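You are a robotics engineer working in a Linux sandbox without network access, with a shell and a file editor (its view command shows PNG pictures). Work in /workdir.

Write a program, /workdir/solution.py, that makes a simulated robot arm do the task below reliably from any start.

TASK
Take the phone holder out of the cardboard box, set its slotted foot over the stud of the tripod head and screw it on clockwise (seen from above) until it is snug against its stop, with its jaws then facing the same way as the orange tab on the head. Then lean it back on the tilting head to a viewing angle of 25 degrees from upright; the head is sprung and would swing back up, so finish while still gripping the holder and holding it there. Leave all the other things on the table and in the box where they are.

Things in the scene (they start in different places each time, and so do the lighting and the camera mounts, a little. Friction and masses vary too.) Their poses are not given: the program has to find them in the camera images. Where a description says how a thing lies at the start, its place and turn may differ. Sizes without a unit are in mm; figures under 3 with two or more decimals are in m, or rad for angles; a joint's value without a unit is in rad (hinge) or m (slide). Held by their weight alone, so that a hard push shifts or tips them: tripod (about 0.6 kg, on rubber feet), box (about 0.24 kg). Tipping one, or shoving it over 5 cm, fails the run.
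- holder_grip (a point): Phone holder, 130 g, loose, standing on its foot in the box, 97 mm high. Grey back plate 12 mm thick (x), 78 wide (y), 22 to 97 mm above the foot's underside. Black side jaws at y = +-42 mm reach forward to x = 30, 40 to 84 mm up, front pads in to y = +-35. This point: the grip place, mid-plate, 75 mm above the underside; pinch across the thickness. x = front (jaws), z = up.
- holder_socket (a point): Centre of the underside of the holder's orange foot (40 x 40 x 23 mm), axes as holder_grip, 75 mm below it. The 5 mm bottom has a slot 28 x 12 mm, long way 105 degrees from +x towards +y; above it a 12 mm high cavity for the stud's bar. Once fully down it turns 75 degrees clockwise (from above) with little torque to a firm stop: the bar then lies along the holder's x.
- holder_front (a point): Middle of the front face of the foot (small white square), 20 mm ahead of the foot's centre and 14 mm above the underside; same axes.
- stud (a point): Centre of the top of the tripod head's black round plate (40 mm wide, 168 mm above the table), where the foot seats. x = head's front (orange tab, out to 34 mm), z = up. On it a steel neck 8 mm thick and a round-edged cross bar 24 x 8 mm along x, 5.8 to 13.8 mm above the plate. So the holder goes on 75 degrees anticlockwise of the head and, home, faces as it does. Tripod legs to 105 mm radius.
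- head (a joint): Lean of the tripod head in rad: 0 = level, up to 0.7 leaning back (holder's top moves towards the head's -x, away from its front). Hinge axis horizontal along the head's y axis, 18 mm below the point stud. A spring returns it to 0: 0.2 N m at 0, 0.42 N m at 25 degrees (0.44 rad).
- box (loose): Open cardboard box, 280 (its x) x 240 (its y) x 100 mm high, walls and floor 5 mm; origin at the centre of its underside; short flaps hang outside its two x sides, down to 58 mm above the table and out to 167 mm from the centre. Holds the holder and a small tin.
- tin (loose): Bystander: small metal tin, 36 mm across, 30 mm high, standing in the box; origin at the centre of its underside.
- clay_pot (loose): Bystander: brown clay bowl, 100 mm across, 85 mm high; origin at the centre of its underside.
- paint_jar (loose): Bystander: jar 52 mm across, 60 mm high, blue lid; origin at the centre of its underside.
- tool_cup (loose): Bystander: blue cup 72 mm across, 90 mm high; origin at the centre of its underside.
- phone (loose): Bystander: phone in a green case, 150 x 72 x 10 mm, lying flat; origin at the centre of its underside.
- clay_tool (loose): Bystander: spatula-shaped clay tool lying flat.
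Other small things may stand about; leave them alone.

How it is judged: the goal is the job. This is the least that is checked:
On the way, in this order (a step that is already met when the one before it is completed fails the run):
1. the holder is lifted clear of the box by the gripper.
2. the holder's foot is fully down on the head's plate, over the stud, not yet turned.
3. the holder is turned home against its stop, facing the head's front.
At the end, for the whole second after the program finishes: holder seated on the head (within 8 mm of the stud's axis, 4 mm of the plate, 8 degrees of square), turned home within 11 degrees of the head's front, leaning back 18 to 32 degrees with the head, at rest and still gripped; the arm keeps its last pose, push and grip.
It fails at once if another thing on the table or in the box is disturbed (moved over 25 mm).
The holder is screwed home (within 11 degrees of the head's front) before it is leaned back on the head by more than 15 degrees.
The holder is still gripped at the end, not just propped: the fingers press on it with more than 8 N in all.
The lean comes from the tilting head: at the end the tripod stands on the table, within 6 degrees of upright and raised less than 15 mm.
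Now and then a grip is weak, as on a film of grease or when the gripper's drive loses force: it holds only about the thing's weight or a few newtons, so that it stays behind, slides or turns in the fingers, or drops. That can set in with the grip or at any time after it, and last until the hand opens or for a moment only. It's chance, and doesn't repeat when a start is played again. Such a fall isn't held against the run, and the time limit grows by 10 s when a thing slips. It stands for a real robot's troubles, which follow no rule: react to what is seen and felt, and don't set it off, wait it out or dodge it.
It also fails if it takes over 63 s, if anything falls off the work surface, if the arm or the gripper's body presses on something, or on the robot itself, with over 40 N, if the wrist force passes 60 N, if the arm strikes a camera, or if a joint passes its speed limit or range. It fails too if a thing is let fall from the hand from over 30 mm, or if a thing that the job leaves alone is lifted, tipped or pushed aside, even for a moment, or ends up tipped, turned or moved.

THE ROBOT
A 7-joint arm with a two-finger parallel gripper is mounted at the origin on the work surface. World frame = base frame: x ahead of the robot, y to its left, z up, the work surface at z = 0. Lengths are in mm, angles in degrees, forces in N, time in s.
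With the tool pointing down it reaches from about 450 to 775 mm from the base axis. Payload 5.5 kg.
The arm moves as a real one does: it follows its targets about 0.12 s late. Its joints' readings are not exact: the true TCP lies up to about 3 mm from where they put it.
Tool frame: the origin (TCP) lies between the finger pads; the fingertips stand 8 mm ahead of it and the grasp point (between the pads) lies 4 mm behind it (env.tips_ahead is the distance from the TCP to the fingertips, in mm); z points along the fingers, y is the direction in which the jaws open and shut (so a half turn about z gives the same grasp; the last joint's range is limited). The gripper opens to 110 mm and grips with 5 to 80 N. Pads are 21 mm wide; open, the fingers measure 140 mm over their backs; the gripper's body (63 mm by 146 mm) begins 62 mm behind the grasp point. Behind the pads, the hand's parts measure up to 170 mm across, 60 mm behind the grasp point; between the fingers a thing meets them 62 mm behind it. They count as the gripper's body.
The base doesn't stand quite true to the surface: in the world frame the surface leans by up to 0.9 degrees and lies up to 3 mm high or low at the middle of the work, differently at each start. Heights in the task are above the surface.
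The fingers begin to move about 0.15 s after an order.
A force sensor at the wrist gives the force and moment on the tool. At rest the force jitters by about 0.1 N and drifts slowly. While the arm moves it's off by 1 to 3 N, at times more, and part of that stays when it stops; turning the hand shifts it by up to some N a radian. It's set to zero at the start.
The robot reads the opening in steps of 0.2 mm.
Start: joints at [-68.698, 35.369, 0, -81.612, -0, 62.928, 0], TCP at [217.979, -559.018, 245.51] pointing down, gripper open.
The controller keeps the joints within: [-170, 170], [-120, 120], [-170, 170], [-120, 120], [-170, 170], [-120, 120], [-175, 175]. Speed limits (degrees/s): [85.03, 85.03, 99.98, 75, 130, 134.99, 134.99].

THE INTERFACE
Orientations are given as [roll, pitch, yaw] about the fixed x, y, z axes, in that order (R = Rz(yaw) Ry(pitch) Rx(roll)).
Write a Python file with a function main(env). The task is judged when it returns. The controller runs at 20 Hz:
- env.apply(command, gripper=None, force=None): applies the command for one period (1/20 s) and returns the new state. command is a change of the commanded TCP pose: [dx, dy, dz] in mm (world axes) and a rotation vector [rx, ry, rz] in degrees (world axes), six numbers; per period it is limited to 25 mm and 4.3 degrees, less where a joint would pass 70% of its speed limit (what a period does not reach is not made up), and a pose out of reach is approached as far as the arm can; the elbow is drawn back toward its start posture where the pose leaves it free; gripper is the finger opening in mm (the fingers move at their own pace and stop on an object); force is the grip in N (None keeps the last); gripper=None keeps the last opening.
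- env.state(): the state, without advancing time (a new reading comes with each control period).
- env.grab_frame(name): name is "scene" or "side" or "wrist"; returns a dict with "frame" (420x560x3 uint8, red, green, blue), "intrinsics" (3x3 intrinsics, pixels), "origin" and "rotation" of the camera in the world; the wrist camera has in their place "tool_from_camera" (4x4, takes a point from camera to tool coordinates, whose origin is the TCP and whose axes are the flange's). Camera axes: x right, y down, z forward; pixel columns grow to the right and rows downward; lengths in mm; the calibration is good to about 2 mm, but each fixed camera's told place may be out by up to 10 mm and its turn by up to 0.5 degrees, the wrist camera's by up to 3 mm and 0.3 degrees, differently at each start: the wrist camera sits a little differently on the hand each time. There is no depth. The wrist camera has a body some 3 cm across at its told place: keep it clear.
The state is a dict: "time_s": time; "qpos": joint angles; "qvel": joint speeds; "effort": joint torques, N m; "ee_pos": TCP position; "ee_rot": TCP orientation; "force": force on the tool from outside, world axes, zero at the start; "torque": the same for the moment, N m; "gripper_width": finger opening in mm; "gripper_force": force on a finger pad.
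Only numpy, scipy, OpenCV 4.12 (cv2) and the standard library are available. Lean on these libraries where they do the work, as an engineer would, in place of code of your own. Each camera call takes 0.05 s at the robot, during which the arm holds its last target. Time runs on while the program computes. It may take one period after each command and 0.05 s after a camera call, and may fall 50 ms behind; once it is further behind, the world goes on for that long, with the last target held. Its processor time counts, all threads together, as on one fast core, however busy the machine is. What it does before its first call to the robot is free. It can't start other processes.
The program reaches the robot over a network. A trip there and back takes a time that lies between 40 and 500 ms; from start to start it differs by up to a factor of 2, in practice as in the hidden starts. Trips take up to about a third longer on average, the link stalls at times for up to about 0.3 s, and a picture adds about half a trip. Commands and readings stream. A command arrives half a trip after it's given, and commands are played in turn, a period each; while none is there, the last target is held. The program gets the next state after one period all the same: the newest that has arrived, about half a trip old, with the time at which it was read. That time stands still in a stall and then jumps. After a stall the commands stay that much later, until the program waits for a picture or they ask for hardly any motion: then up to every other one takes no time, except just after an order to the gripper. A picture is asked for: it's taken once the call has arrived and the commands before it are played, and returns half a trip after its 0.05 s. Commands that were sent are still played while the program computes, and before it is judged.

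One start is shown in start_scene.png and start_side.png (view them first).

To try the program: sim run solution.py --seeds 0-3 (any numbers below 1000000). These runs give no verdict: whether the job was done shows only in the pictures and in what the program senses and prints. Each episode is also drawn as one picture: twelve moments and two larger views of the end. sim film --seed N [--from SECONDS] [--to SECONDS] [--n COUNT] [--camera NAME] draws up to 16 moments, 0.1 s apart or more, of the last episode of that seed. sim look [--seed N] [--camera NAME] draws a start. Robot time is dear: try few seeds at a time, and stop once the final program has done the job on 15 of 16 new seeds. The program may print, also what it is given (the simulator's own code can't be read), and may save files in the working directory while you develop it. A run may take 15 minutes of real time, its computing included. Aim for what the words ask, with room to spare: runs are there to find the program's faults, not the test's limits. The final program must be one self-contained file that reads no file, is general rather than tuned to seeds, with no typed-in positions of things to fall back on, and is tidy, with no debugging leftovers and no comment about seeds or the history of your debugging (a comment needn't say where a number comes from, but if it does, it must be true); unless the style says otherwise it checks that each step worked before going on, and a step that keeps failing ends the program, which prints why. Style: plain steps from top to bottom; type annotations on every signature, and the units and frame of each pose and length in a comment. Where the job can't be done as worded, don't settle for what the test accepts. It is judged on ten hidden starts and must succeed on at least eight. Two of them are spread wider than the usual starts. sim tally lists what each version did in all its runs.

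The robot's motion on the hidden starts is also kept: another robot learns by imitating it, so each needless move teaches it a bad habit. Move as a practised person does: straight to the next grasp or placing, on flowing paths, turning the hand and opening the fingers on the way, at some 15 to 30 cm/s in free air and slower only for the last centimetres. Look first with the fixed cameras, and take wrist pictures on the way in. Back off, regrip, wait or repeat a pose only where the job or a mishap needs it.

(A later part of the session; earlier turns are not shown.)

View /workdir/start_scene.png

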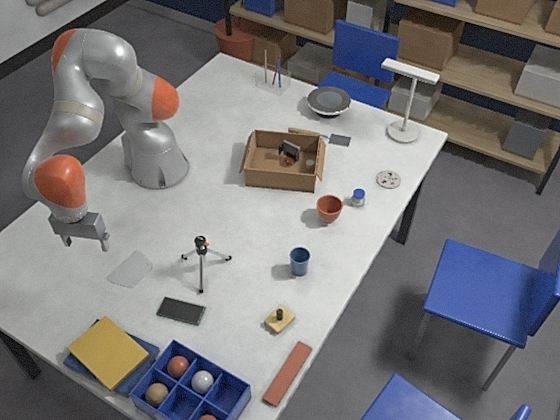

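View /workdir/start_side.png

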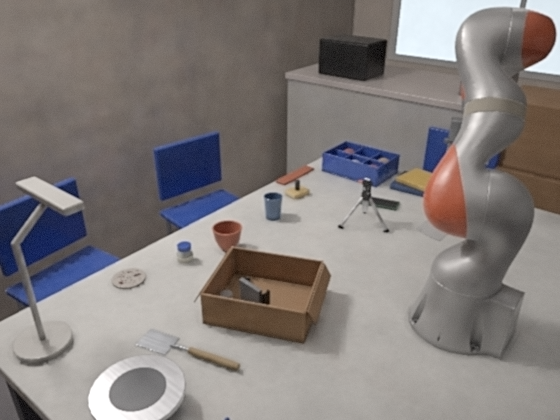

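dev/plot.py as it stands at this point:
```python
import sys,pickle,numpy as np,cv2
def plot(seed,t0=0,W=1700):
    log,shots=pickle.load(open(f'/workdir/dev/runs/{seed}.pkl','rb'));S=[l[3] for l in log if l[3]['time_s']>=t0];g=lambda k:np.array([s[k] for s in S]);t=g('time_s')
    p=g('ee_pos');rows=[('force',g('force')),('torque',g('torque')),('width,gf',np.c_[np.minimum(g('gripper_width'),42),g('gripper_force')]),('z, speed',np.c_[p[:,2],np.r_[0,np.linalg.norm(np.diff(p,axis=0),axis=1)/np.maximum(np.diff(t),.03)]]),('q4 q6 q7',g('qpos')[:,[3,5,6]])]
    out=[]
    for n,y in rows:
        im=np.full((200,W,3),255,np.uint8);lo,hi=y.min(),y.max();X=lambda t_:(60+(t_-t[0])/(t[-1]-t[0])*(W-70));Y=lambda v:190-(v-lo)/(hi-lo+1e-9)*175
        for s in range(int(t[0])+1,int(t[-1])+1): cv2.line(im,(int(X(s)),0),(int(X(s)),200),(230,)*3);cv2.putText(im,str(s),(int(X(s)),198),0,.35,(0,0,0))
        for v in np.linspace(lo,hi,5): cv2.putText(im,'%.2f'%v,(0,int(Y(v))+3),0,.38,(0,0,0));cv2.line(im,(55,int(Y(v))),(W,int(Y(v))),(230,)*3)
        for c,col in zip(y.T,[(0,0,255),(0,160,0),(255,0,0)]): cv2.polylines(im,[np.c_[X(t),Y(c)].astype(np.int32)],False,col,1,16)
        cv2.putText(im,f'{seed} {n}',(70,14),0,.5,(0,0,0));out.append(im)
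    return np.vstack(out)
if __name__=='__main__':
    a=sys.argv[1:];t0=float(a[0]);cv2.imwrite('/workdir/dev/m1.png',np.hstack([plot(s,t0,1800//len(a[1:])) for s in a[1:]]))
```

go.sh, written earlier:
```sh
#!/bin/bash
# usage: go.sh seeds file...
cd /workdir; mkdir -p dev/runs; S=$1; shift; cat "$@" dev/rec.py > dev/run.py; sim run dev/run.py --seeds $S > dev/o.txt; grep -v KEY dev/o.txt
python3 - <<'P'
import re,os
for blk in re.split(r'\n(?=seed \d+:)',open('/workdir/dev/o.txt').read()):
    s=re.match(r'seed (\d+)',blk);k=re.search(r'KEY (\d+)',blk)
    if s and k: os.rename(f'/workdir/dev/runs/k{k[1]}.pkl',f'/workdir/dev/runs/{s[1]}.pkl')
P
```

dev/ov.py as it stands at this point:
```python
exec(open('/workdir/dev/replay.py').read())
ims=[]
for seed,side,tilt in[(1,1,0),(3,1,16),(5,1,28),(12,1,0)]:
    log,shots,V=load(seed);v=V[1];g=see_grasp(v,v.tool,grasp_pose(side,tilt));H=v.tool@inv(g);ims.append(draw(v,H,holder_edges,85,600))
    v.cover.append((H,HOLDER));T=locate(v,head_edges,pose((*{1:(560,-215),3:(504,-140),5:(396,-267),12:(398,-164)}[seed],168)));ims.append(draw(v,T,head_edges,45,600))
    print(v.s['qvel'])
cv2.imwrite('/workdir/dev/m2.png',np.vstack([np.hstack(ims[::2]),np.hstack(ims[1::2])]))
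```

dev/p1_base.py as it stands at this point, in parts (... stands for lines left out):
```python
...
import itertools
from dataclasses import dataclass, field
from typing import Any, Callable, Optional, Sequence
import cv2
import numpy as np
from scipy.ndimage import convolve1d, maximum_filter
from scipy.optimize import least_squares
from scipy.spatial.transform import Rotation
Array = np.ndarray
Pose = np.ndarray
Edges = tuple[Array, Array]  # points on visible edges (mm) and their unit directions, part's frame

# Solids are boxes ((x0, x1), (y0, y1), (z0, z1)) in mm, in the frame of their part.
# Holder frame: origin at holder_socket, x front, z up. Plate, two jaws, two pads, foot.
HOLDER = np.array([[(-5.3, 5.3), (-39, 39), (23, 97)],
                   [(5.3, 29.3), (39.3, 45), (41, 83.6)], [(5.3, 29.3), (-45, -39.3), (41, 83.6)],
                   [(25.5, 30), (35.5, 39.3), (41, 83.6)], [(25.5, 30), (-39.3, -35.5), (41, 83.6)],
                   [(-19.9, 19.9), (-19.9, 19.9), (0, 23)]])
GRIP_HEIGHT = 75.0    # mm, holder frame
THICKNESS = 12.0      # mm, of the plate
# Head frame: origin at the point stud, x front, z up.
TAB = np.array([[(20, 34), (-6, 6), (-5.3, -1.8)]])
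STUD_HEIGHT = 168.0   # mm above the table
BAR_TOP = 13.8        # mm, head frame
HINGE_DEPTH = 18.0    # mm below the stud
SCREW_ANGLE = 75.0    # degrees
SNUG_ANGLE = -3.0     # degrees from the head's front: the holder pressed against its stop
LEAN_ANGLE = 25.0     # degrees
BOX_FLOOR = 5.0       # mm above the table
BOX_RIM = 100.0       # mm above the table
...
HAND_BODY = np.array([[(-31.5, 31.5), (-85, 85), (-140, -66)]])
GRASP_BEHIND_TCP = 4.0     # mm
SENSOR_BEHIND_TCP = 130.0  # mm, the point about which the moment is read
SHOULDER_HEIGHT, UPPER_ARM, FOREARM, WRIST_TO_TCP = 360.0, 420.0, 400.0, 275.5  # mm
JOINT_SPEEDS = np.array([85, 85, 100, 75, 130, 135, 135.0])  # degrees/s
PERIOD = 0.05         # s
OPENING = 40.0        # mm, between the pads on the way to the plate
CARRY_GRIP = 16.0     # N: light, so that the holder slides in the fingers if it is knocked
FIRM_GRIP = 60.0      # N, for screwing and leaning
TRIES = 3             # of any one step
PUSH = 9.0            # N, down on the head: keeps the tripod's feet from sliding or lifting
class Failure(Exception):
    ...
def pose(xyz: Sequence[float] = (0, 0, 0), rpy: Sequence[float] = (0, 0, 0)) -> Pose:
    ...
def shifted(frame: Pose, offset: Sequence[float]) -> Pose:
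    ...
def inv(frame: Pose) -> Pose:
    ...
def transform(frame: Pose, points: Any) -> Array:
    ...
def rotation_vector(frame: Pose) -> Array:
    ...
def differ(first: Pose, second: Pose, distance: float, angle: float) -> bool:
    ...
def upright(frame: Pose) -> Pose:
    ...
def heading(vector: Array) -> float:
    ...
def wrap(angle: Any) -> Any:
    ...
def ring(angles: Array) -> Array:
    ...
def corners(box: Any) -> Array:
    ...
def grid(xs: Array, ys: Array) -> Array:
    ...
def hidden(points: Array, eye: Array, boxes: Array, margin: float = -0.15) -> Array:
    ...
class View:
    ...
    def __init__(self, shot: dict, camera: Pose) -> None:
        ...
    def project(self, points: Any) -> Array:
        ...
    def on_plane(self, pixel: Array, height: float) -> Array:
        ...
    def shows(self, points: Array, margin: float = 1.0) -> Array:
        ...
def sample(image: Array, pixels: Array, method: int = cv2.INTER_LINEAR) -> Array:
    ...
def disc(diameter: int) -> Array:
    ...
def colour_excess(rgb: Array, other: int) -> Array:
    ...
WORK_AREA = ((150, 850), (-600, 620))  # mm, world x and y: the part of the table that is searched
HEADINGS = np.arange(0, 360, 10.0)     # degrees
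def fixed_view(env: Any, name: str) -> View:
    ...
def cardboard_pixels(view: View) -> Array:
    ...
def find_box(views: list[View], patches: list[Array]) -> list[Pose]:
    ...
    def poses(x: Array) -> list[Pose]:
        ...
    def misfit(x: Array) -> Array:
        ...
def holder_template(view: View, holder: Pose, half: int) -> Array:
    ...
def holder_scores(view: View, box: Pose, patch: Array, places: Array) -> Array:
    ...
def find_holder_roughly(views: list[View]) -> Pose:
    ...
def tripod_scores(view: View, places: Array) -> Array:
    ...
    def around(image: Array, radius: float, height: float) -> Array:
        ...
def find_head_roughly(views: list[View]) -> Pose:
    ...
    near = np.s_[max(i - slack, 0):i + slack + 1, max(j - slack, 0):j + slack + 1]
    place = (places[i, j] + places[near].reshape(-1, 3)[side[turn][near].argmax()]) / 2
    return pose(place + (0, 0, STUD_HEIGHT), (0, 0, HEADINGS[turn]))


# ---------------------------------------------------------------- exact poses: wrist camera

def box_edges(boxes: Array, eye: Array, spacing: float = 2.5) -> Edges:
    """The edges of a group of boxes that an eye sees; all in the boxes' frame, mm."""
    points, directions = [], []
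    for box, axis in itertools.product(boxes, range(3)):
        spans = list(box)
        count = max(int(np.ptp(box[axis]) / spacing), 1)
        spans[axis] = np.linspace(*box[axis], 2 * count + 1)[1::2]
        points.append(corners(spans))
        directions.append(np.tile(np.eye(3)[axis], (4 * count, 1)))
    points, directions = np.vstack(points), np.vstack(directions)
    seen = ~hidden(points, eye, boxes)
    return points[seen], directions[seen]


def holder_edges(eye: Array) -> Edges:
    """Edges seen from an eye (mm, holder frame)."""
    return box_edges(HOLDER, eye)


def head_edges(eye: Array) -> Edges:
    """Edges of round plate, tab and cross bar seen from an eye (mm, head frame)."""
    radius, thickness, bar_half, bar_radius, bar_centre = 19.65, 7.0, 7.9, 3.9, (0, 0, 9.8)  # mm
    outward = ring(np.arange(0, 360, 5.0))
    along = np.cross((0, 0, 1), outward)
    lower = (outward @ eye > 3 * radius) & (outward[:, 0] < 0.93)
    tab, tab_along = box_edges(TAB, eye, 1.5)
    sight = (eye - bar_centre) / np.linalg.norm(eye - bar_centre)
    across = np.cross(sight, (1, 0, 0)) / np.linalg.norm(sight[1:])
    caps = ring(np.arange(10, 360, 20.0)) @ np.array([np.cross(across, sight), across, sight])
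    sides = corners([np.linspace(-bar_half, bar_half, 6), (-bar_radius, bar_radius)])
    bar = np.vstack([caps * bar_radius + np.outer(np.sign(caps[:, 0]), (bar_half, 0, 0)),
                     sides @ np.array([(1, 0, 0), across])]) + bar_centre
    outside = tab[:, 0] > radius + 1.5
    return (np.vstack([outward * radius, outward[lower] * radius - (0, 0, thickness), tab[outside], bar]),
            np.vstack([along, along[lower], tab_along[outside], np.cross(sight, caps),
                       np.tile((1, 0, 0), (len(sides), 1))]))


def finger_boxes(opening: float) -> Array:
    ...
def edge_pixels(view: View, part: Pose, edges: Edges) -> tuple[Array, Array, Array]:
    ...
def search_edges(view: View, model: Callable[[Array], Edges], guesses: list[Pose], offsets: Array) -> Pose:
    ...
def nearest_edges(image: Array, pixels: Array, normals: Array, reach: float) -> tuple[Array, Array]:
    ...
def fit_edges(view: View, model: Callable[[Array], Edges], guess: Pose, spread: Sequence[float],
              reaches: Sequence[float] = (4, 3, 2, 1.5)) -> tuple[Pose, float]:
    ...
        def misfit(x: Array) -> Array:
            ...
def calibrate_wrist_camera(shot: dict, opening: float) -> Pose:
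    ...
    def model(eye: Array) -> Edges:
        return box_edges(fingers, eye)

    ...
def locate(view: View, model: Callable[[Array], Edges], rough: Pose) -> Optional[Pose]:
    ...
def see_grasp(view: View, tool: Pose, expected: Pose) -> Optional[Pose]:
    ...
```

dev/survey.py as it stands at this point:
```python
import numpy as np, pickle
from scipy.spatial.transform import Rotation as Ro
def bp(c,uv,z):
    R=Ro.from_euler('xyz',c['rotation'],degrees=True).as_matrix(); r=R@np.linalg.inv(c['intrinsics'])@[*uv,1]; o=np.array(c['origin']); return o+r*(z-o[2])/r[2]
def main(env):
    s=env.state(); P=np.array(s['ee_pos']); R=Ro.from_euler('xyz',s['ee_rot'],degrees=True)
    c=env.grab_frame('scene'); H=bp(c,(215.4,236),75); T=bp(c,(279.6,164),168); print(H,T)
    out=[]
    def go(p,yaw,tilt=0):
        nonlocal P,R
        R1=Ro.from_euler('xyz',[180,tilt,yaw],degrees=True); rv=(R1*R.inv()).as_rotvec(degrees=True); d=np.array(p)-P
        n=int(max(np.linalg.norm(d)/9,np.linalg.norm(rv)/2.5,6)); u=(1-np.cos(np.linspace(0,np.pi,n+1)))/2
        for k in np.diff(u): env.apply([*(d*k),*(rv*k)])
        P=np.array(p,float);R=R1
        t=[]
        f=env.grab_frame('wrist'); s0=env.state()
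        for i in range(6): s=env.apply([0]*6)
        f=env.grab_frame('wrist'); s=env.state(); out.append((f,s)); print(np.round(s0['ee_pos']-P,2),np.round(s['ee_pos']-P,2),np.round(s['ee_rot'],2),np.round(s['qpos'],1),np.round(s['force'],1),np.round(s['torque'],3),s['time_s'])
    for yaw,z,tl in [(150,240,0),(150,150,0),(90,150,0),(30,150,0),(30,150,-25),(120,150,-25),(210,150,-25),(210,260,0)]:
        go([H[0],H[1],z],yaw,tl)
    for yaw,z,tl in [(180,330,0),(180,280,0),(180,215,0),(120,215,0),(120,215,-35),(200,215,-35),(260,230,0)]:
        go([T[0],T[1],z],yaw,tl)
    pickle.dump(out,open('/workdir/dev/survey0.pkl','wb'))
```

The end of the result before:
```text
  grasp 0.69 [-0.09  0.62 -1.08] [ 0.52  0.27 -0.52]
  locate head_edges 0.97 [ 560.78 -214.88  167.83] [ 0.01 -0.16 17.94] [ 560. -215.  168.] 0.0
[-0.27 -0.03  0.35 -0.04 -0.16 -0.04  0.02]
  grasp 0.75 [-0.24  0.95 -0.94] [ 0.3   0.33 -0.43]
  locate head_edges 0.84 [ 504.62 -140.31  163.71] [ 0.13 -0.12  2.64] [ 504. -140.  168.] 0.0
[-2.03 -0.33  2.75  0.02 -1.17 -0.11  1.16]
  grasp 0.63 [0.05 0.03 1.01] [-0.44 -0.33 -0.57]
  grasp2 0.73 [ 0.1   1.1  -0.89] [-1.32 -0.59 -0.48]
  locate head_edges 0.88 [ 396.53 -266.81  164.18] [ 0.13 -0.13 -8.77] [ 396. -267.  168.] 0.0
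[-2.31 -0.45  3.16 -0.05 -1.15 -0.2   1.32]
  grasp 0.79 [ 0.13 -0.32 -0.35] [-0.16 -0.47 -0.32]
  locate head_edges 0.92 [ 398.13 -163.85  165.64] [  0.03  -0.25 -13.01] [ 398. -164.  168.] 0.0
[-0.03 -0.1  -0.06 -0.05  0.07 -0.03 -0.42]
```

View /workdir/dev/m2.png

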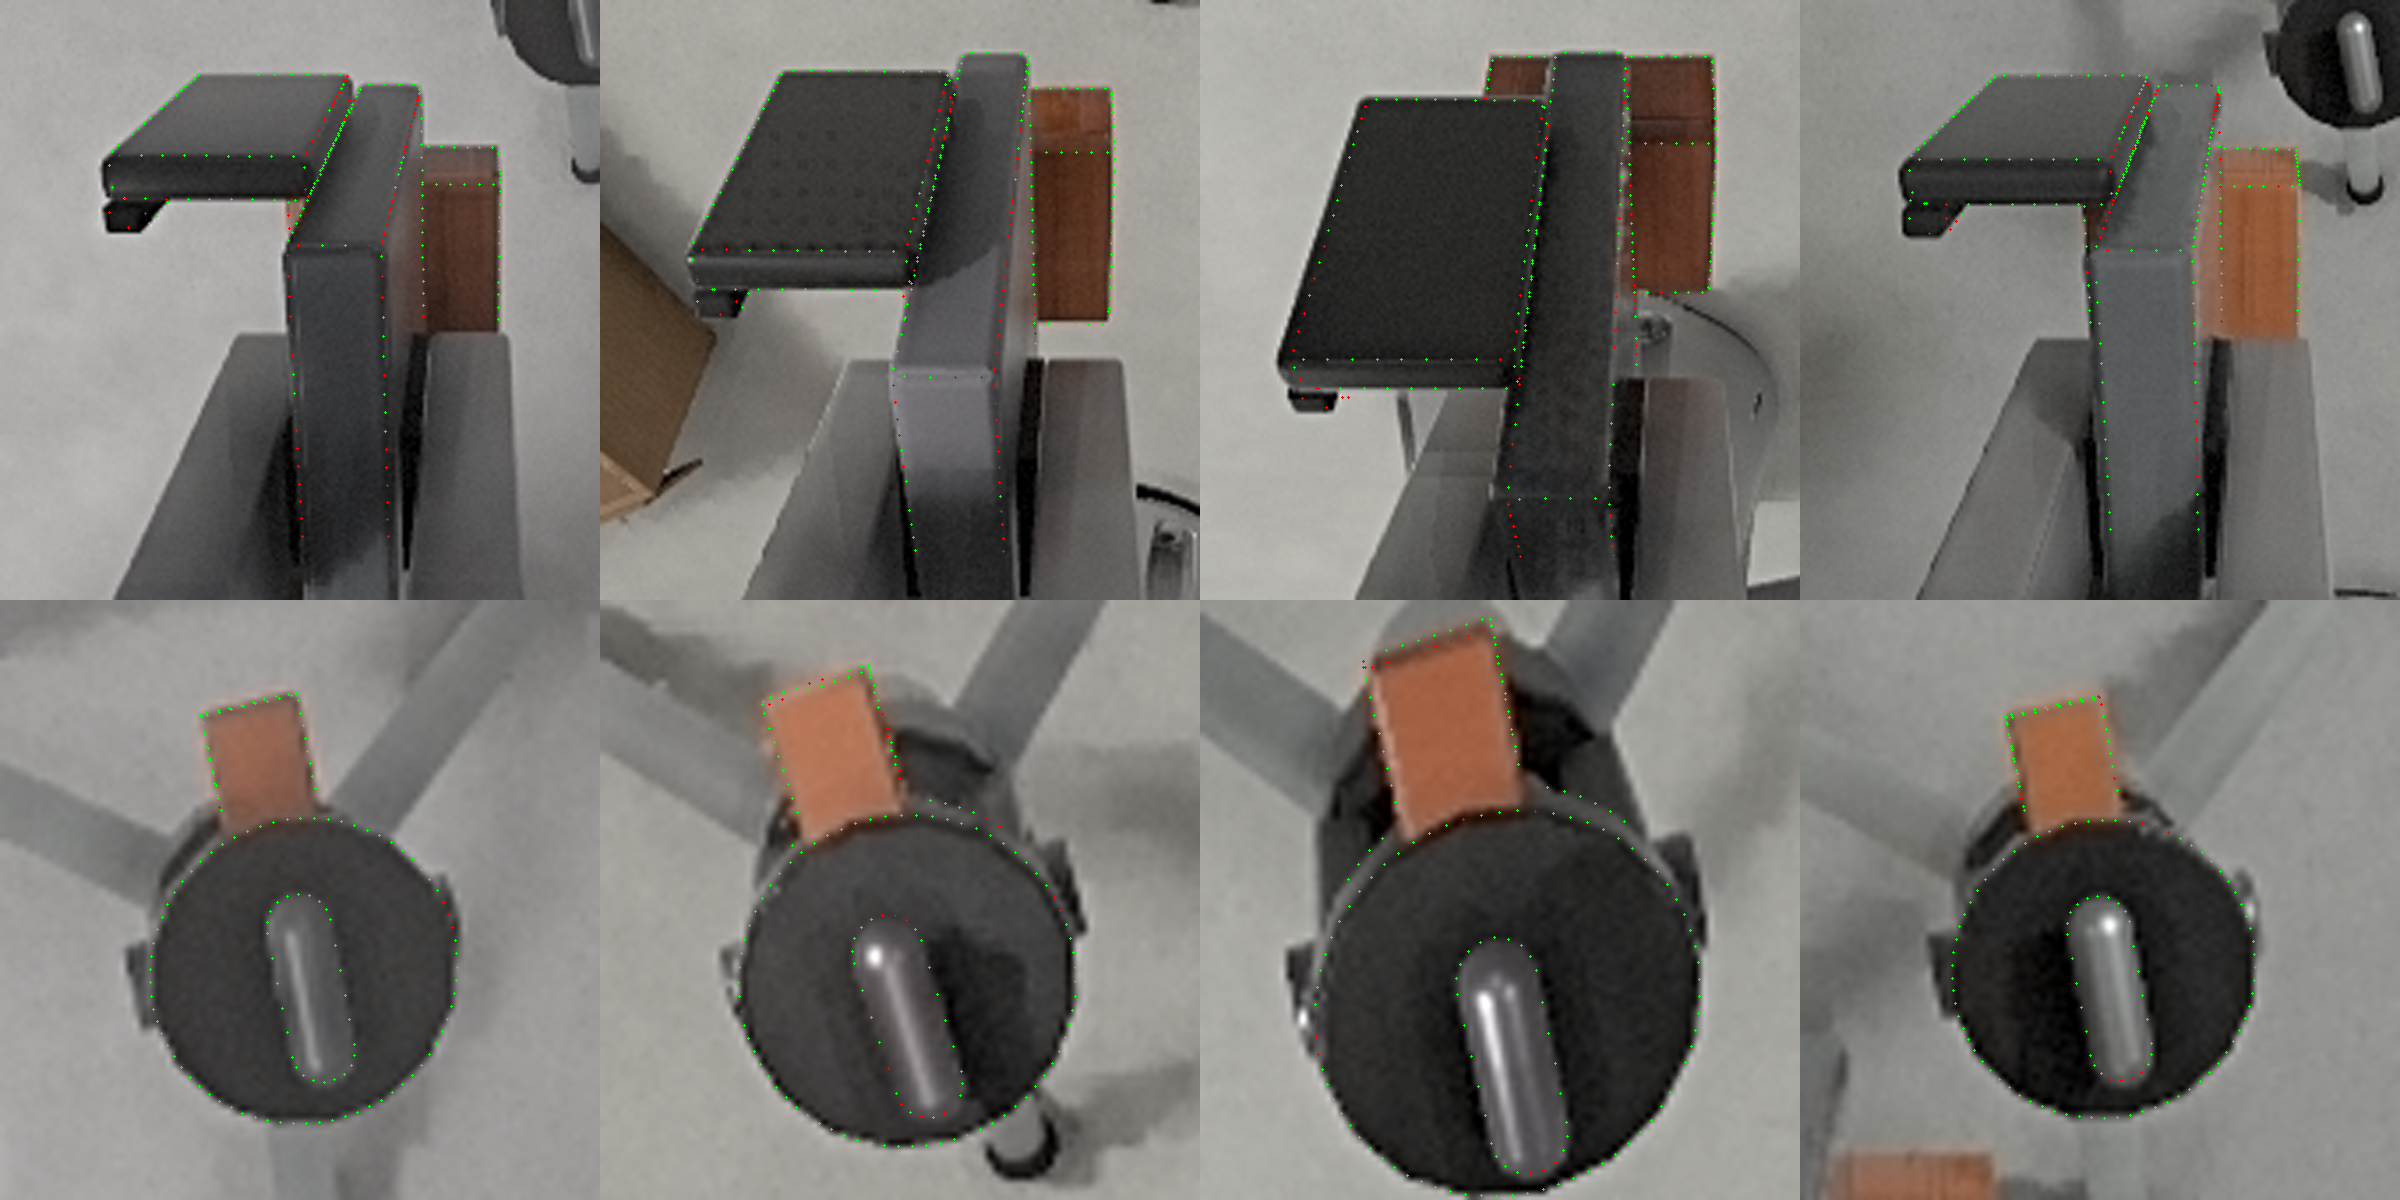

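```bash
cd /workdir; dev/go.sh 2,4,7,8,11,16,18,21 dev/p1_base.py dev/p2_arm.py dev/p3_steps.py | grep -v drawn
```

```text
seed 2: ran (18.37 s, 0.83 s of it while the program computed)
  peaks (forces smoothed over 0.04 s; joint_speed as a share of its limit): {'wrist_N': 19.85, 'joint_speed': 0.5}
  printed:
      plan -1 0.0 0.8333
      locate holder_edges 0.74 [ 517.3  -134.7     2.24] [   0.35    0.21 -150.73] [ 517.98 -121.81    5.  ] -149.99999999999997
      grasp 0.77 [-0.01  0.28  1.02] [-0.32 -0.07 -0.16]
      locate head_edges 0.96 [542.05 192.88 168.9 ] [  0.03  -0.09 -16.93] [540.  202.5 168. ] -19.999999999999996
      contact 1.5270317865252139 12.2667 [-2.21 -0.37  4.03]
      stop -0.6003767124557217 0.07258994930501217 14.5167
      grasp 0.81 [ 0.03 -0.19  0.7 ] [-0.3  -0.16 -0.15]
    Done: the holder is screwed home and held leaning back by 25 degrees.
seed 4: ran (17.99 s, 0.84 s of it while the program computed)
  peaks (forces smoothed over 0.04 s; joint_speed as a share of its limit): {'wrist_N': 19.87, 'joint_speed': 0.49}
  printed:
      plan -1 -8.0 0.5583
      locate holder_edges 0.78 [ 405.53 -197.39    9.9 ] [ -0.53  -0.21 170.66] [ 383.14 -191.86    5.  ] 170.0
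      grasp 0.84 [-0.09  0.31  1.05] [-0.33 -0.23 -0.14]
      locate head_edges 0.97 [444.79 202.87 172.11] [  0.     0.17 -17.02] [427.5 205.  168. ] -19.999999999999996
      contact 1.0446226963829872 11.7833 [1.45 2.95 4.41]
      stop -3.7000842700632193 -0.015028115121793917 14.3833
      grasp 0.77 [-0.02 -0.18  0.72] [-0.24  0.15  0.13]
    Done: the holder is screwed home and held leaning back by 25 degrees.
seed 7: ran (29.18 s, 1.46 s of it while the program computed)
  peaks (forces smoothed over 0.04 s; joint_speed as a share of its limit): {'wrist_N': 25.44, 'joint_speed': 0.56}
  printed:
      plan 1 0.0 0.675
      locate holder_edges 0.85 [433.38 205.47   8.37] [  0.15  -0.84 137.86] [429.69 221.14   5.  ] 140.00000000000003
    The holder has slipped out of the hand: looking for it. 7.6833 [437.71 188.27 213.98]
      plan 1 0.0 8.7
      locate holder_edges 0.81 [433.55 205.3    7.31] [ -0.06  -0.99 137.93] [433.38 205.47   8.37] 137.8590589648165
      grasp 0.72 [-0.23  0.32  2.97] [-0.15 -0.15 -0.24]
      locate head_edges 0.96 [477.47 -99.78 167.24] [  0.18  -0.08 -11.15] [465.  -82.5 168. ] -10.000000000000002
      contact 3.263662181789641 15.7917 [-1.52  0.54  7.72]
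      stop -4.297671574172514 -0.24090716909537946 18.5417
    The elbow cannot bend enough for the lean: shifting the grip to a tilt of 48 degrees.
      grasp 0.56 [-0.77 -3.43  0.98] [ 0.51 -0.42 -0.12]
      grasp2 0.68 [-0.28  0.44 -4.7 ] [-2.71  0.1  -0.01]
    The grip gave way: setting the holder upright to grip it anew.
      grasp 0.54 [-0.7  -3.88  0.38] [-0.16 -0.39  0.02]
      grasp2 0.76 [-0.32 -2.02 -1.62] [ 1.05 -0.6   0.19]
    Done: the holder is screwed home and held leaning back by 26 degrees.
seed 8: ran (16.77 s, 0.88 s of it while the program computed)
  peaks (forces smoothed over 0.04 s; joint_speed as a share of its limit): {'wrist_N': 23.5, 'joint_speed': 0.38}
  printed:
      plan -1 0.0 0.5917
      locate holder_edges 0.76 [ 599.02 -266.65    6.25] [ -0.1   -0.03 -35.28] [ 603.7  -279.14    5.  ] -40.00000000000002
      grasp 0.74 [ 0.24 -0.4   1.21] [-0.42 -0.29 -0.3 ]
      locate head_edges 0.99 [469.5  310.8  167.64] [ 0.06 -0.07 11.22] [472.5 292.5 168. ] 9.999999999999998
      contact 2.756979570161832 10.9167 [-0.84  4.63  7.51]
      stop 0.5943701723646934 -0.036499021742002924 13.125
      grasp 0.74 [-0.25 -0.29 -0.34] [-0.09  0.17  0.05]
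    Done: the holder is screwed home and held leaning back by 25 degrees.
seed 11: ran (17.75 s, 0.82 s of it while the program computed)
  peaks (forces smoothed over 0.04 s; joint_speed as a share of its limit): {'wrist_N': 24.7, 'joint_speed': 0.39}
  printed:
      plan -1 0.0 0.65
      locate holder_edges 0.79 [ 353.71 -256.94    1.75] [   0.84   -0.04 -143.31] [ 356.81 -267.82    5.  ] -140.00000000000003
      grasp 0.79 [0.35 0.66 0.83] [ 0.46 -0.46 -0.24]
      locate head_edges 0.99 [444.08 310.21 164.27] [  0.01  -0.07 -19.27] [442.5 300.  168. ] -19.999999999999996
      contact -0.1986041522346227 11.7667 [-1.71  1.37  8.49]
      stop -0.4740225155409826 -0.12487032128194642 14.0583
      grasp 0.75 [ 0.12 -0.13  0.21] [-0.1  -0.08  0.11]
    Done: the holder is screwed home and held leaning back by 25 degrees.
seed 16: ran (21.03 s, 0.79 s of it while the program computed)
  peaks (forces smoothed over 0.04 s; joint_speed as a share of its limit): {'wrist_N': 32.42, 'joint_speed': 0.5}
  printed:
      plan 1 0.0 0.6833
      locate holder_edges 0.8 [654.27 245.08   7.41] [ 0.12  0.06 76.96] [662.38 244.54   5.  ] 70.00000000000001
      grasp 0.79 [-0.1   0.16 -0.1 ] [ 0.15 -0.25 -0.33]
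      locate head_edges 0.9 [ 390.7  -200.91  172.08] [-0.11 -0.22 -6.54] [ 395.  -202.5  168. ] -10.000000000000002
      contact 1.204755122624789 12.75 [0.68 1.24 8.4 ]
      stop -5.027541221862635 -0.17598882371956392 15.6667
    The elbow cannot bend enough for the lean: shifting the grip to a tilt of 36 degrees.
      grasp 0.75 [-0.49 -0.69  0.31] [-0.46 -0.2   0.33]
    Done: the holder is screwed home and held leaning back by 25 degrees.
seed 18: ran (22.04 s, 0.97 s of it while the program computed)
  peaks (forces smoothed over 0.04 s; joint_speed as a share of its limit): {'wrist_N': 32.75, 'joint_speed': 0.5}
  printed:
      plan 1 0.0 0.8167
      locate holder_edges 0.82 [420.22 312.24   4.38] [-0.94 -0.18 99.22] [431.27 319.43   5.  ] 80.00000000000001
      grasp 0.81 [-0.15 -0.49  1.78] [-0.8  -0.18 -0.57]
      locate head_edges 0.92 [ 401.58 -281.3   167.23] [  0.15  -0.24 -16.65] [ 405. -260.  168.] -19.999999999999996
      contact 0.7017611150659775 13.8083 [-1.19 -0.65  6.03]
      stop -5.529892987845513 -0.17145079935497165 16.7833
    The elbow cannot bend enough for the lean: shifting the grip to a tilt of 24 degrees.
      grasp 0.73 [-0.09 -0.36  0.59] [-0.05 -0.1  -0.15]
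    Done: the holder is screwed home and held leaning back by 25 degrees.
seed 21: ran (17.07 s, 0.9 s of it while the program computed)
  peaks (forces smoothed over 0.04 s; joint_speed as a share of its limit): {'wrist_N': 20.98, 'joint_speed': 0.4}
  printed:
      plan -1 0.0 0.5667
      locate holder_edges 0.68 [ 548.86 -170.56    8.99] [  -1.09   -0.36 -110.18] [ 536.62 -153.54    5.  ] -110.0
      grasp 0.82 [ 0.12 -0.48  1.1 ] [-0.53 -0.39 -0.35]
      locate head_edges 0.96 [432.68 322.64 168.59] [ -0.06  -0.08 -16.9 ] [420.  327.5 168. ] -19.999999999999996
      contact 2.877342338443327 10.7833 [-0.88 -1.61  5.44]
      stop -3.882879674079695 -0.14860093262294072 13.4333
      grasp 0.77 [-0.14 -0.17 -0.58] [-0.08  0.03  0.2 ]
    Done: the holder is screwed home and held leaning back by 25 degrees.
8 run
```

```bash
cd /workdir; python3 dev/plot.py 3 7; cat > dev/ov.py <<'E'
exec(open('/workdir/dev/replay.py').read())
log,shots,V=load(7)
cv2.imwrite('/workdir/dev/m2.png',np.hstack([v.rgb[...,::-1].astype(np.uint8) for v in V[1:]]))
for c,g,f,s in log:
    if 5.9<s['time_s']<8: print('%.2f'%s['time_s'],g,f,s['ee_pos'],s['force'],round(s['gripper_width'],1),round(s['gripper_force'],2))
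# sensor point: regress
for seed in (3,5,4):
    log,shots,V=load(seed);S=[l[3] for l in log if l[3]['gripper_force']>50];
    out=[]
    for d in (0,60,100,130,150,180,220):
        tw=[];
        for s in S[8:34]:
            T=pose(s['ee_pos'],s['ee_rot']);lever=(T[:3,2]*-d)/1000;tw.append(s['torque'][2]+np.cross(lever,s['force'])[2])
        out.append(np.std(tw)*1000)
    print(seed,np.array(out))
ims=[]
for seed in (3,5,16,18):
    log,shots,V=load(seed);S=[l[3] for l in log if l[3]['gripper_force']>50][:62]
    for d in (0,130):
      print(seed,d,np.round([1000*(s['torque'][2]+np.cross(pose(s['ee_pos'],s['ee_rot'])[:3,2]*-d/1000,s['force'])[2]) for s in S[10::2]]).astype(int))
    print('   yaw',np.round([s['ee_rot'][2] for s in S[10::2]]).astype(int))
E
python3 dev/ov.py
```

View /workdir/dev/m1.png

View /workdir/dev/m2.png

```text
5.96 None None [431.77 213.45 139.98] [-3.12 -0.17  0.74] 39.9 0.0
6.01 None None [432.33 211.03 132.25] [-2.24 -0.16  0.84] 39.9 0.0
6.05 None None [432.7  209.23 125.61] [-2.38  0.03 -0.92] 39.9 0.0
6.11 None None [433.07 207.36 116.57] [-2.27 -0.91 -0.7 ] 39.9 0.0
6.16 None None [433.26 206.39 109.42] [-2.34 -0.27 -0.95] 39.9 0.0
6.20 None None [433.29 205.92 104.09] [-2.26  0.29 -0.04] 39.9 0.0
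6.25 None None [433.35 205.67  98.11] [-2.74  0.77  0.1 ] 39.9 0.0
6.31 None None [433.35 205.55  91.85] [-2.66  0.02 -0.64] 39.9 0.0
6.35 None None [433.31 205.51  88.08] [-2.32 -0.15 -0.59] 39.9 0.0
6.40 None None [433.31 205.48  84.59] [-2.2   0.06 -1.11] 39.9 0.0
6.45 0 16.0 [433.28 205.45  82.14] [-2.27  0.27 -0.79] 39.9 0.0
6.50 None None [433.27 205.44  80.68] [-2.47  0.03 -0.28] 39.9 0.0
6.55 None None [433.29 205.46  79.93] [-2.34  0.24 -0.2 ] 39.9 0.0
6.60 None None [433.32 205.46  79.59] [-2.41 -0.04  0.23] 39.9 0.0
6.65 None None [433.34 205.47  79.46] [-2.09  0.35  0.39] 39.9 0.0
6.70 None None [433.36 205.47  79.4 ] [-2.42  0.02  0.45] 35.1 0.0
6.75 None None [433.37 205.46  79.38] [-2.47  0.04  0.18] 20.1 0.0
6.80 None None [433.37 205.47  79.38] [-2.24  0.06 -0.02] 11.9 16.0
6.85 None None [433.38 205.47  79.37] [-2.23  0.09  0.06] 11.9 16.0
6.90 None None [433.38 205.46  79.37] [-2.4   0.01  0.23] 11.9 16.0
6.95 None None [433.38 205.47  79.37] [-2.35  0.13  0.18] 11.9 16.0
7.00 None None [433.37 205.47  79.4 ] [-2.42  0.02 -0.69] 11.9 9.0
7.06 None None [433.34 205.44  79.67] [-2.32  0.02 -0.39] 12.1 3.33
7.09 None None [433.33 205.44  80.11] [-2.2   0.03 -1.08] 12.1 3.1
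7.15 None None [433.3  205.41  81.84] [-2.54 -0.36 -1.21] 12.1 3.04
7.20 None None [433.27 205.39  84.79] [-2.31 -0.24 -1.75] 12.1 3.04
7.23 None None [433.24 205.43  87.72] [-3.   -0.07 -1.65] 12.1 3.04
7.31 None None [433.28 205.39  97.36] [-1.78  0.23 -0.13] 12.1 3.04
7.34 None None [433.33 205.42 102.61] [-1.94  0.24 -1.82] 12.1 3.04
7.39 None None [433.36 205.41 111.86] [-2.33  0.16 -2.97] 11.9 3.03
7.45 None None [433.44 205.43 124.67] [-2.66 -0.24 -1.45] 4.4 0.0
7.50 None None [433.53 205.45 136.76] [-3.08  0.19 -0.84] 1.5 0.0
7.55 None None [433.66 205.34 149.33] [-2.83 -0.02 -0.01] 0.5 0.0
7.58 None None [433.76 205.08 157.75] [-2.81  0.74  0.23] 0.5 0.0
7.65 None None [434.21 203.6  174.27] [-2.1   1.81 -0.52] 0.5 0.0
7.68 None None [434.61 202.16 182.22] [-2.69  2.72 -0.45] 0.5 0.0
7.74 40.0 None [435.6  198.71 194.45] [-1.39 -0.91  3.95] 0.5 0.0
7.80 None None [436.31 195.53 202.27] [-2.84  2.49 -0.75] 0.5 0.0
7.85 None None [437.08 191.97 208.2 ] [-1.38 -1.08  2.56] 0.5 0.0
7.89 None None [437.58 190.08 211.2 ] [-1.99 -0.79  2.18] 0.5 0.0
7.95 None None [437.76 188.95 213.06] [-2.57 -0.08  0.91] 0.5 0.0
3 [11.73  9.26 11.16 13.87 15.99 19.45 24.35]
5 [19.41 28.29 35.04 40.3  43.87 49.28 56.6 ]
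4 [ 8.43  8.    8.54  9.31  9.96 11.1  12.83]
3 0 [-14 -35 -24 -10  -9 -24 -10 -10  -3  -5   4   4 -18  16  17  19  18   8   3  16  32  47  62  62  70  85]
3 130 [ 28  -7 -13  33  10   2   6  -3  16 -15  -6  -6  -1  24  22  37  24  31  24  35  56  62  80  82  90 122]
   yaw [159 153 147 142 136 130 125 119 113 108 106 106  96  96  95  94  94  93  92  91  91  90  89  88  88  87]
5 0 [ 59  69  70  90  95 100 111 106 115  97  94 110 131 131 128 152 154 146 150 154 174 168  69 -52 -41  -3]
5 130 [ 31  51  11  87 105 102 104 111 151 102  95 138 131 133 125 177 170 168 181 195 174 185 175 117 136 129]
   yaw [146 141 135 129 123 118 111 106 100  94  90  86  84  83  82  81  81  80  79  79  78  78  78  78  79  81]
16 0 [ 41  37  38  36  33  32  24  28  27  13  -3   0  19  16  26  19  28  35  37  40  61  82 112 143 183 183]
16 130 [ 40  36  38  36  32  32  24  28  27  13  -2   1  20  17  27  21  30  37  39  42  64  84 115 146 186 186]
   yaw [148 142 136 131 125 120 114 108 102  96  92  88  86  85  84  84  83  82  81  81  80  79  79  78  77  77]
18 0 [ 39  40  41  27  41  45  44  47  36  33  20  23  31  28  26  20  34  26  43  38  43  78  86 129 154 173]
18 130 [ 39  41  40  29  42  46  46  48  37  34  21  24  32  29  27  21  36  27  45  39  44  79  87 130 155 175]
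   yaw [138 133 126 121 115 109 105  98  93  87  82  78  77  75  75  74  73  72  72  71  70  69  69  68  67  66]
```

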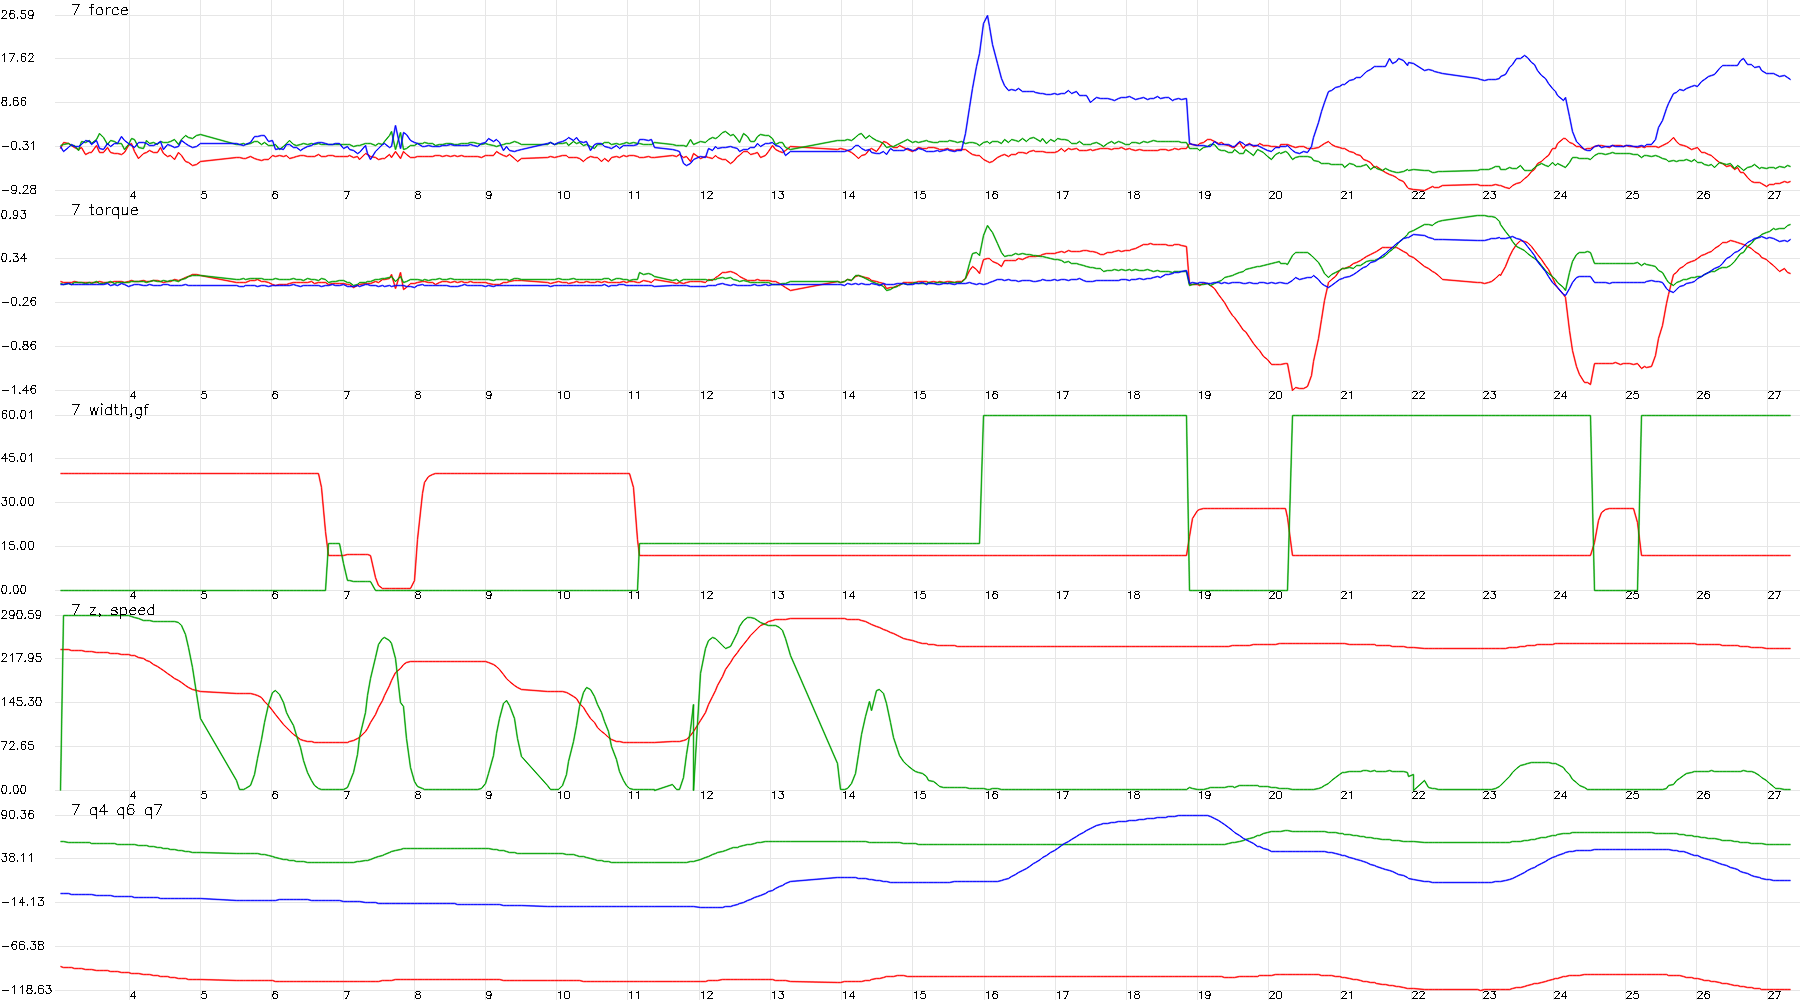

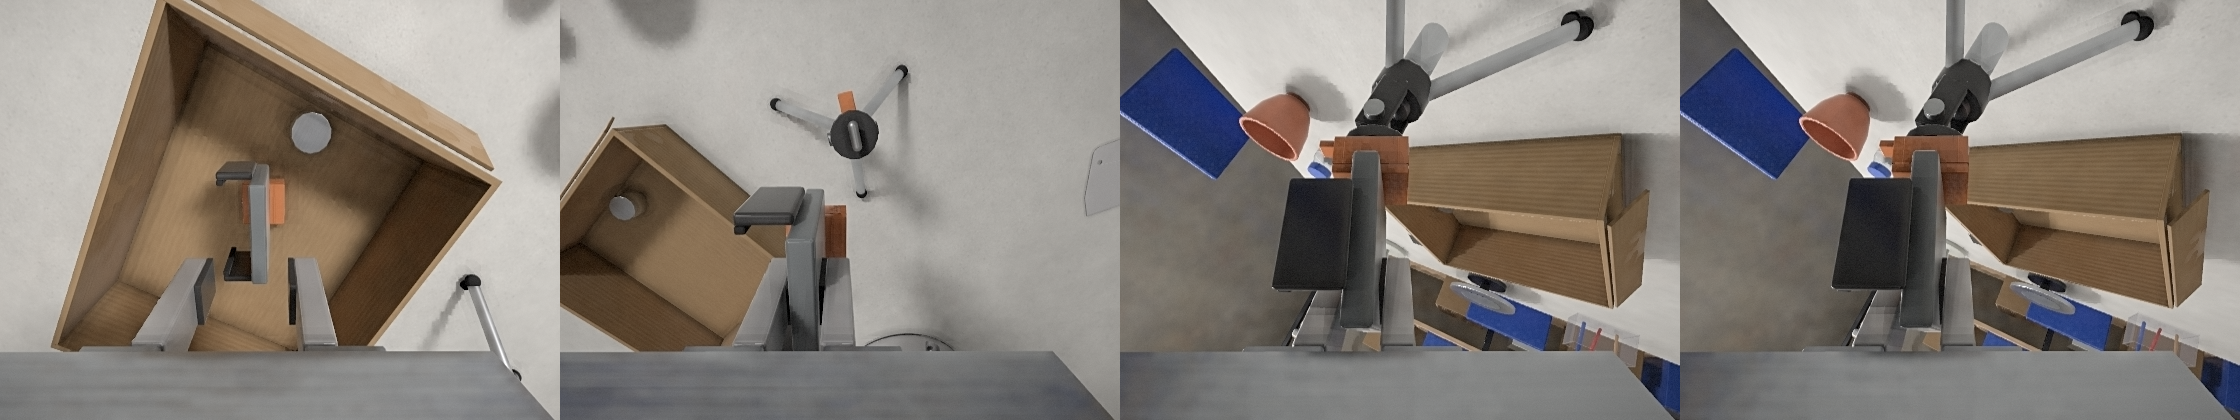

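```bash
cd /workdir; python3 - <<'E'
s=open('dev/p1_base.py').read()
a=s.index('def box_edges');b=s.index('def holder_edges')
s=s[:a]+'''def box_edges(boxes: Array, eye: Array, radii: Sequence[float], spacing: float = 2.5) -> Edges:
    """The edges that an eye sees of a group of boxes, rounded by radii; all in the boxes' frame, mm."""
    rows = []
    for (box, radius), axis in itertools.product(zip(boxes, radii), range(3)):
        spans = list(box)
        length = np.ptp(box[axis]) - 2 * radius
        spans[axis] = box[axis, 0] + radius + np.linspace(0, length, 2 * max(int(length / spacing), 1) + 1)[1::2]
        sharp, along = corners(spans), np.eye(3)[axis]
        outward = np.sign(sharp - box.mean(1)) * (1 - along)
        rows.append(np.c_[sharp, outward, np.tile((*along, radius), (len(sharp), 1))])
    sharp, outward, along, radius = np.split(np.vstack(rows), (3, 6, 9), axis=1)
    # A rounded edge shows where the line of sight grazes it, or in its middle if both faces show.
    grazed = np.cross(eye - sharp, along)
    grazed *= np.sign((grazed * outward).sum(1, keepdims=True)) / np.linalg.norm(grazed, axis=1, keepdims=True)
    faces = ((eye - sharp) * outward > 0).sum(1, keepdims=True)
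    points = sharp + radius * (np.where(faces == 1, grazed, outward / np.sqrt(2)) - outward)
    seen = ~hidden(sharp, eye, boxes)
    return points[seen], along[seen]


'''+s[b:]
s=s.replace('box_edges(HOLDER, eye)','box_edges(HOLDER, eye, HOLDER_RADII)').replace('box_edges(TAB, eye, 1.5)','box_edges(TAB, eye, [0], 1.5)').replace('box_edges(fingers, eye)','box_edges(fingers, eye, [0] * len(fingers))')
s=s.replace("GRIP_HEIGHT =","HOLDER_RADII = (2, 2, 2, 1, 1, 0)  # mm, by which the edges are rounded\nGRIP_HEIGHT =",1)
open('dev/p1_base.py','w').write(s)
E
cat > dev/fit4.py <<'E'
exec(open('/workdir/dev/replay.py').read().replace("exec(src)","exec('\\n'.join(l for l in src.split('\\n') if '#DBG' not in l))"))
def setd(d):
    global HOLDER,HOLDER_RADII
    px,py,pz0,pz1,jx0,jx1,jy0,jy1,jz0,jz1,ax0,ax1,ay0,az0,az1,f,fz,r1,r2,r3=d
    HOLDER=np.array([[(-px,px),(-py,py),(pz0,pz1)],[(jx0,jx1),(jy0,jy1),(jz0,jz1)],[(jx0,jx1),(-jy1,-jy0),(jz0,jz1)],[(ax0,ax1),(ay0,jy0),(az0,az1)],[(ax0,ax1),(-jy0,-ay0),(az0,az1)],[(-f,f),(-f,f),(0,fz)]]);HOLDER_RADII=(r1,r2,r2,r3,r3,0)
names='px py pz0 pz1 jx0 jx1 jy0 jy1 jz0 jz1 ax0 ax1 ay0 az0 az1 f fz r1 r2 r3'.split()
d0=np.array([6,39,22,97,4.5,30,39,45,40,84,26,30,35,44,80,20,23,2,2,1.]);d=d0+1e-3;setd(d)
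R={1:(1,0,(522,266,99)),3:(1,16,(393,300,-119)),5:(1,28,(611,207,165)),12:(1,0,(520,237,4)),2:(-1,0,(517,-135,-151)),4:(-1,-8,(405,-197,171)),8:(-1,0,(599,-267,-35)),11:(-1,0,(354,-257,-143)),16:(1,0,(654,245,77)),18:(1,0,(420,312,99)),21:(-1,0,(549,-171,-110))}
items=[]
for seed,(side,tilt,h) in R.items():
    log,shots,V=load(seed);items.append([V[0],locate(V[0],holder_edges,pose((h[0],h[1],5),(0,0,h[2]))),(10,10,4,.5,.5,10)])
    items.append([V[1],V[1].tool@inv(grasp_pose(side,tilt)),(.5,4,4,2,.4,.4)])
o=pickle.load(open('/workdir/dev/survey0.pkl','rb'));d2=pickle.load(open('/workdir/dev/d0/2.pkl','rb'));C=calibrate_wrist_camera(d2['wrist'],110.6)
for f,s in o[1:7]: items.append([View(f,pose(s['ee_pos'],s['ee_rot'])@C),pose((462.2,-199.8,5.7),(0,0,-83.2)),(10,10,4,.5,.5,10)])
from scipy.spatial import cKDTree
for it in range(5):
    A=[];B=[];sh=[]
    for v,g,sp in items:
        P,s=fit_edges(v,holder_edges,g,sp,(3,2,1.5));sh.append(s);eye=transform(inv(P),v.eye)
        pts,px,n=edge_pixels(v,P,holder_edges(eye));ds,w=nearest_edges(cv2.GaussianBlur(np.sqrt(v.rgb+10),(0,0),.6),px,n,2)
        J=[]
        for k in range(len(d)):
            e=d.copy();e[k]+=.02;setd(e);q=holder_edges(eye)[0];dist,i=cKDTree(q).query(pts);J.append(np.where(dist<.05,((v.project(transform(P,q[i]))-px)*n).sum(1)/.02,0))
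        setd(d);Jp=np.array([((v.project(transform(P@pose(e[:3],e[3:]),pts))-px)*n).sum(1)/.01 for e in np.eye(6)*.01]).T
        W=w/np.sqrt(1+(ds/.5)**2);J=np.array(J).T*W[:,None];Jp=np.vstack([Jp*W[:,None],np.diag(1/np.array(sp))]);J=np.vstack([J,np.zeros((6,len(d)))]);r=np.r_[ds*W,np.zeros(6)]
        Q=np.linalg.qr(Jp)[0];A.append(J-Q@(Q.T@J));B.append(r-Q@(Q.T@r))
    wp=np.ones(len(d))*1.5;wp[[1,3,15]]=20
    d=d+np.linalg.lstsq(np.vstack(A+[np.diag(wp)]),np.concatenate(B+[wp*(d0-d)]),rcond=None)[0]*1.3;setd(d);print(np.mean(sh),dict(zip(names,d.round(1).tolist())))
for v,g,sp in items[1:22:2]:
    P,s=fit_edges(v,holder_edges,g,sp,(3,2,1.5));print((inv(g)@P)[:3,3],rotation_vector(inv(g)@P),round(s,2))
E
OMP_NUM_THREADS=1 python3 dev/fit4.py
```

```text
0.7528730980742705 {'px': 6.0, 'py': 39.0, 'pz0': 22.4, 'pz1': 97.0, 'jx0': 4.5, 'jx1': 29.7, 'jy0': 39.2, 'jy1': 45.0, 'jz0': 40.4, 'jz1': 84.0, 'ax0': 25.7, 'ax1': 29.8, 'ay0': 35.2, 'az0': 43.5, 'az1': 80.2, 'f': 20.0, 'fz': 22.8, 'r1': 1.6, 'r2': 1.4, 'r3': 0.6}
0.7675326076172002 {'px': 5.9, 'py': 39.0, 'pz0': 22.5, 'pz1': 97.0, 'jx0': 4.5, 'jx1': 29.5, 'jy0': 39.4, 'jy1': 45.0, 'jz0': 40.6, 'jz1': 84.0, 'ax0': 25.6, 'ax1': 29.7, 'ay0': 35.4, 'az0': 43.3, 'az1': 80.3, 'f': 20.0, 'fz': 22.7, 'r1': 1.4, 'r2': 1.1, 'r3': 0.4}
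0.7806611587122462 {'px': 6.0, 'py': 39.0, 'pz0': 22.6, 'pz1': 97.0, 'jx0': 4.5, 'jx1': 29.4, 'jy0': 39.4, 'jy1': 45.1, 'jz0': 40.7, 'jz1': 84.0, 'ax0': 25.4, 'ax1': 29.7, 'ay0': 35.4, 'az0': 43.3, 'az1': 80.4, 'f': 20.0, 'fz': 22.7, 'r1': 1.3, 'r2': 1.0, 'r3': 0.3}
0.7920906400231036 {'px': 5.9, 'py': 39.0, 'pz0': 22.8, 'pz1': 97.0, 'jx0': 4.4, 'jx1': 29.3, 'jy0': 39.4, 'jy1': 45.1, 'jz0': 40.8, 'jz1': 83.9, 'ax0': 25.4, 'ax1': 29.7, 'ay0': 35.5, 'az0': 43.2, 'az1': 80.4, 'f': 20.0, 'fz': 22.6, 'r1': 1.0, 'r2': 0.9, 'r3': 0.3}
0.7974036018804576 {'px': 5.9, 'py': 39.0, 'pz0': 22.9, 'pz1': 97.0, 'jx0': 4.4, 'jx1': 29.3, 'jy0': 39.4, 'jy1': 45.1, 'jz0': 40.8, 'jz1': 83.8, 'ax0': 25.3, 'ax1': 29.8, 'ay0': 35.5, 'az0': 43.2, 'az1': 80.4, 'f': 20.0, 'fz': 22.6, 'r1': 0.9, 'r2': 0.8, 'r3': 0.3}
[0.19 0.11 0.44] [ 0.54 -0.25 -0.24] 0.86
[0.18 0.5  0.2 ] [ 0.56 -0.23 -0.25] 0.85
[0.16 0.35 0.99] [ 0.22 -0.65 -0.08] 0.67
[ 0.08 -0.35 -0.02] [-0.11 -0.14 -0.32] 0.79
[0.03 0.21 1.29] [-0.29  0.1  -0.28] 0.83
[-0.09  0.52  0.78] [ 0.03  0.06 -0.15] 0.85
[ 0.32 -0.59  0.49] [-0.4  -0.02 -0.27] 0.8
[0.31 0.7  0.96] [ 0.57 -0.15 -0.13] 0.89
[0.02 0.19 0.18] [ 0.28 -0.06 -0.27] 0.8
[-0.06 -0.64  1.61] [-0.83 -0.03 -0.38] 0.81
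[ 0.11 -0.44  0.99] [-0.47 -0.05 -0.03] 0.84
```

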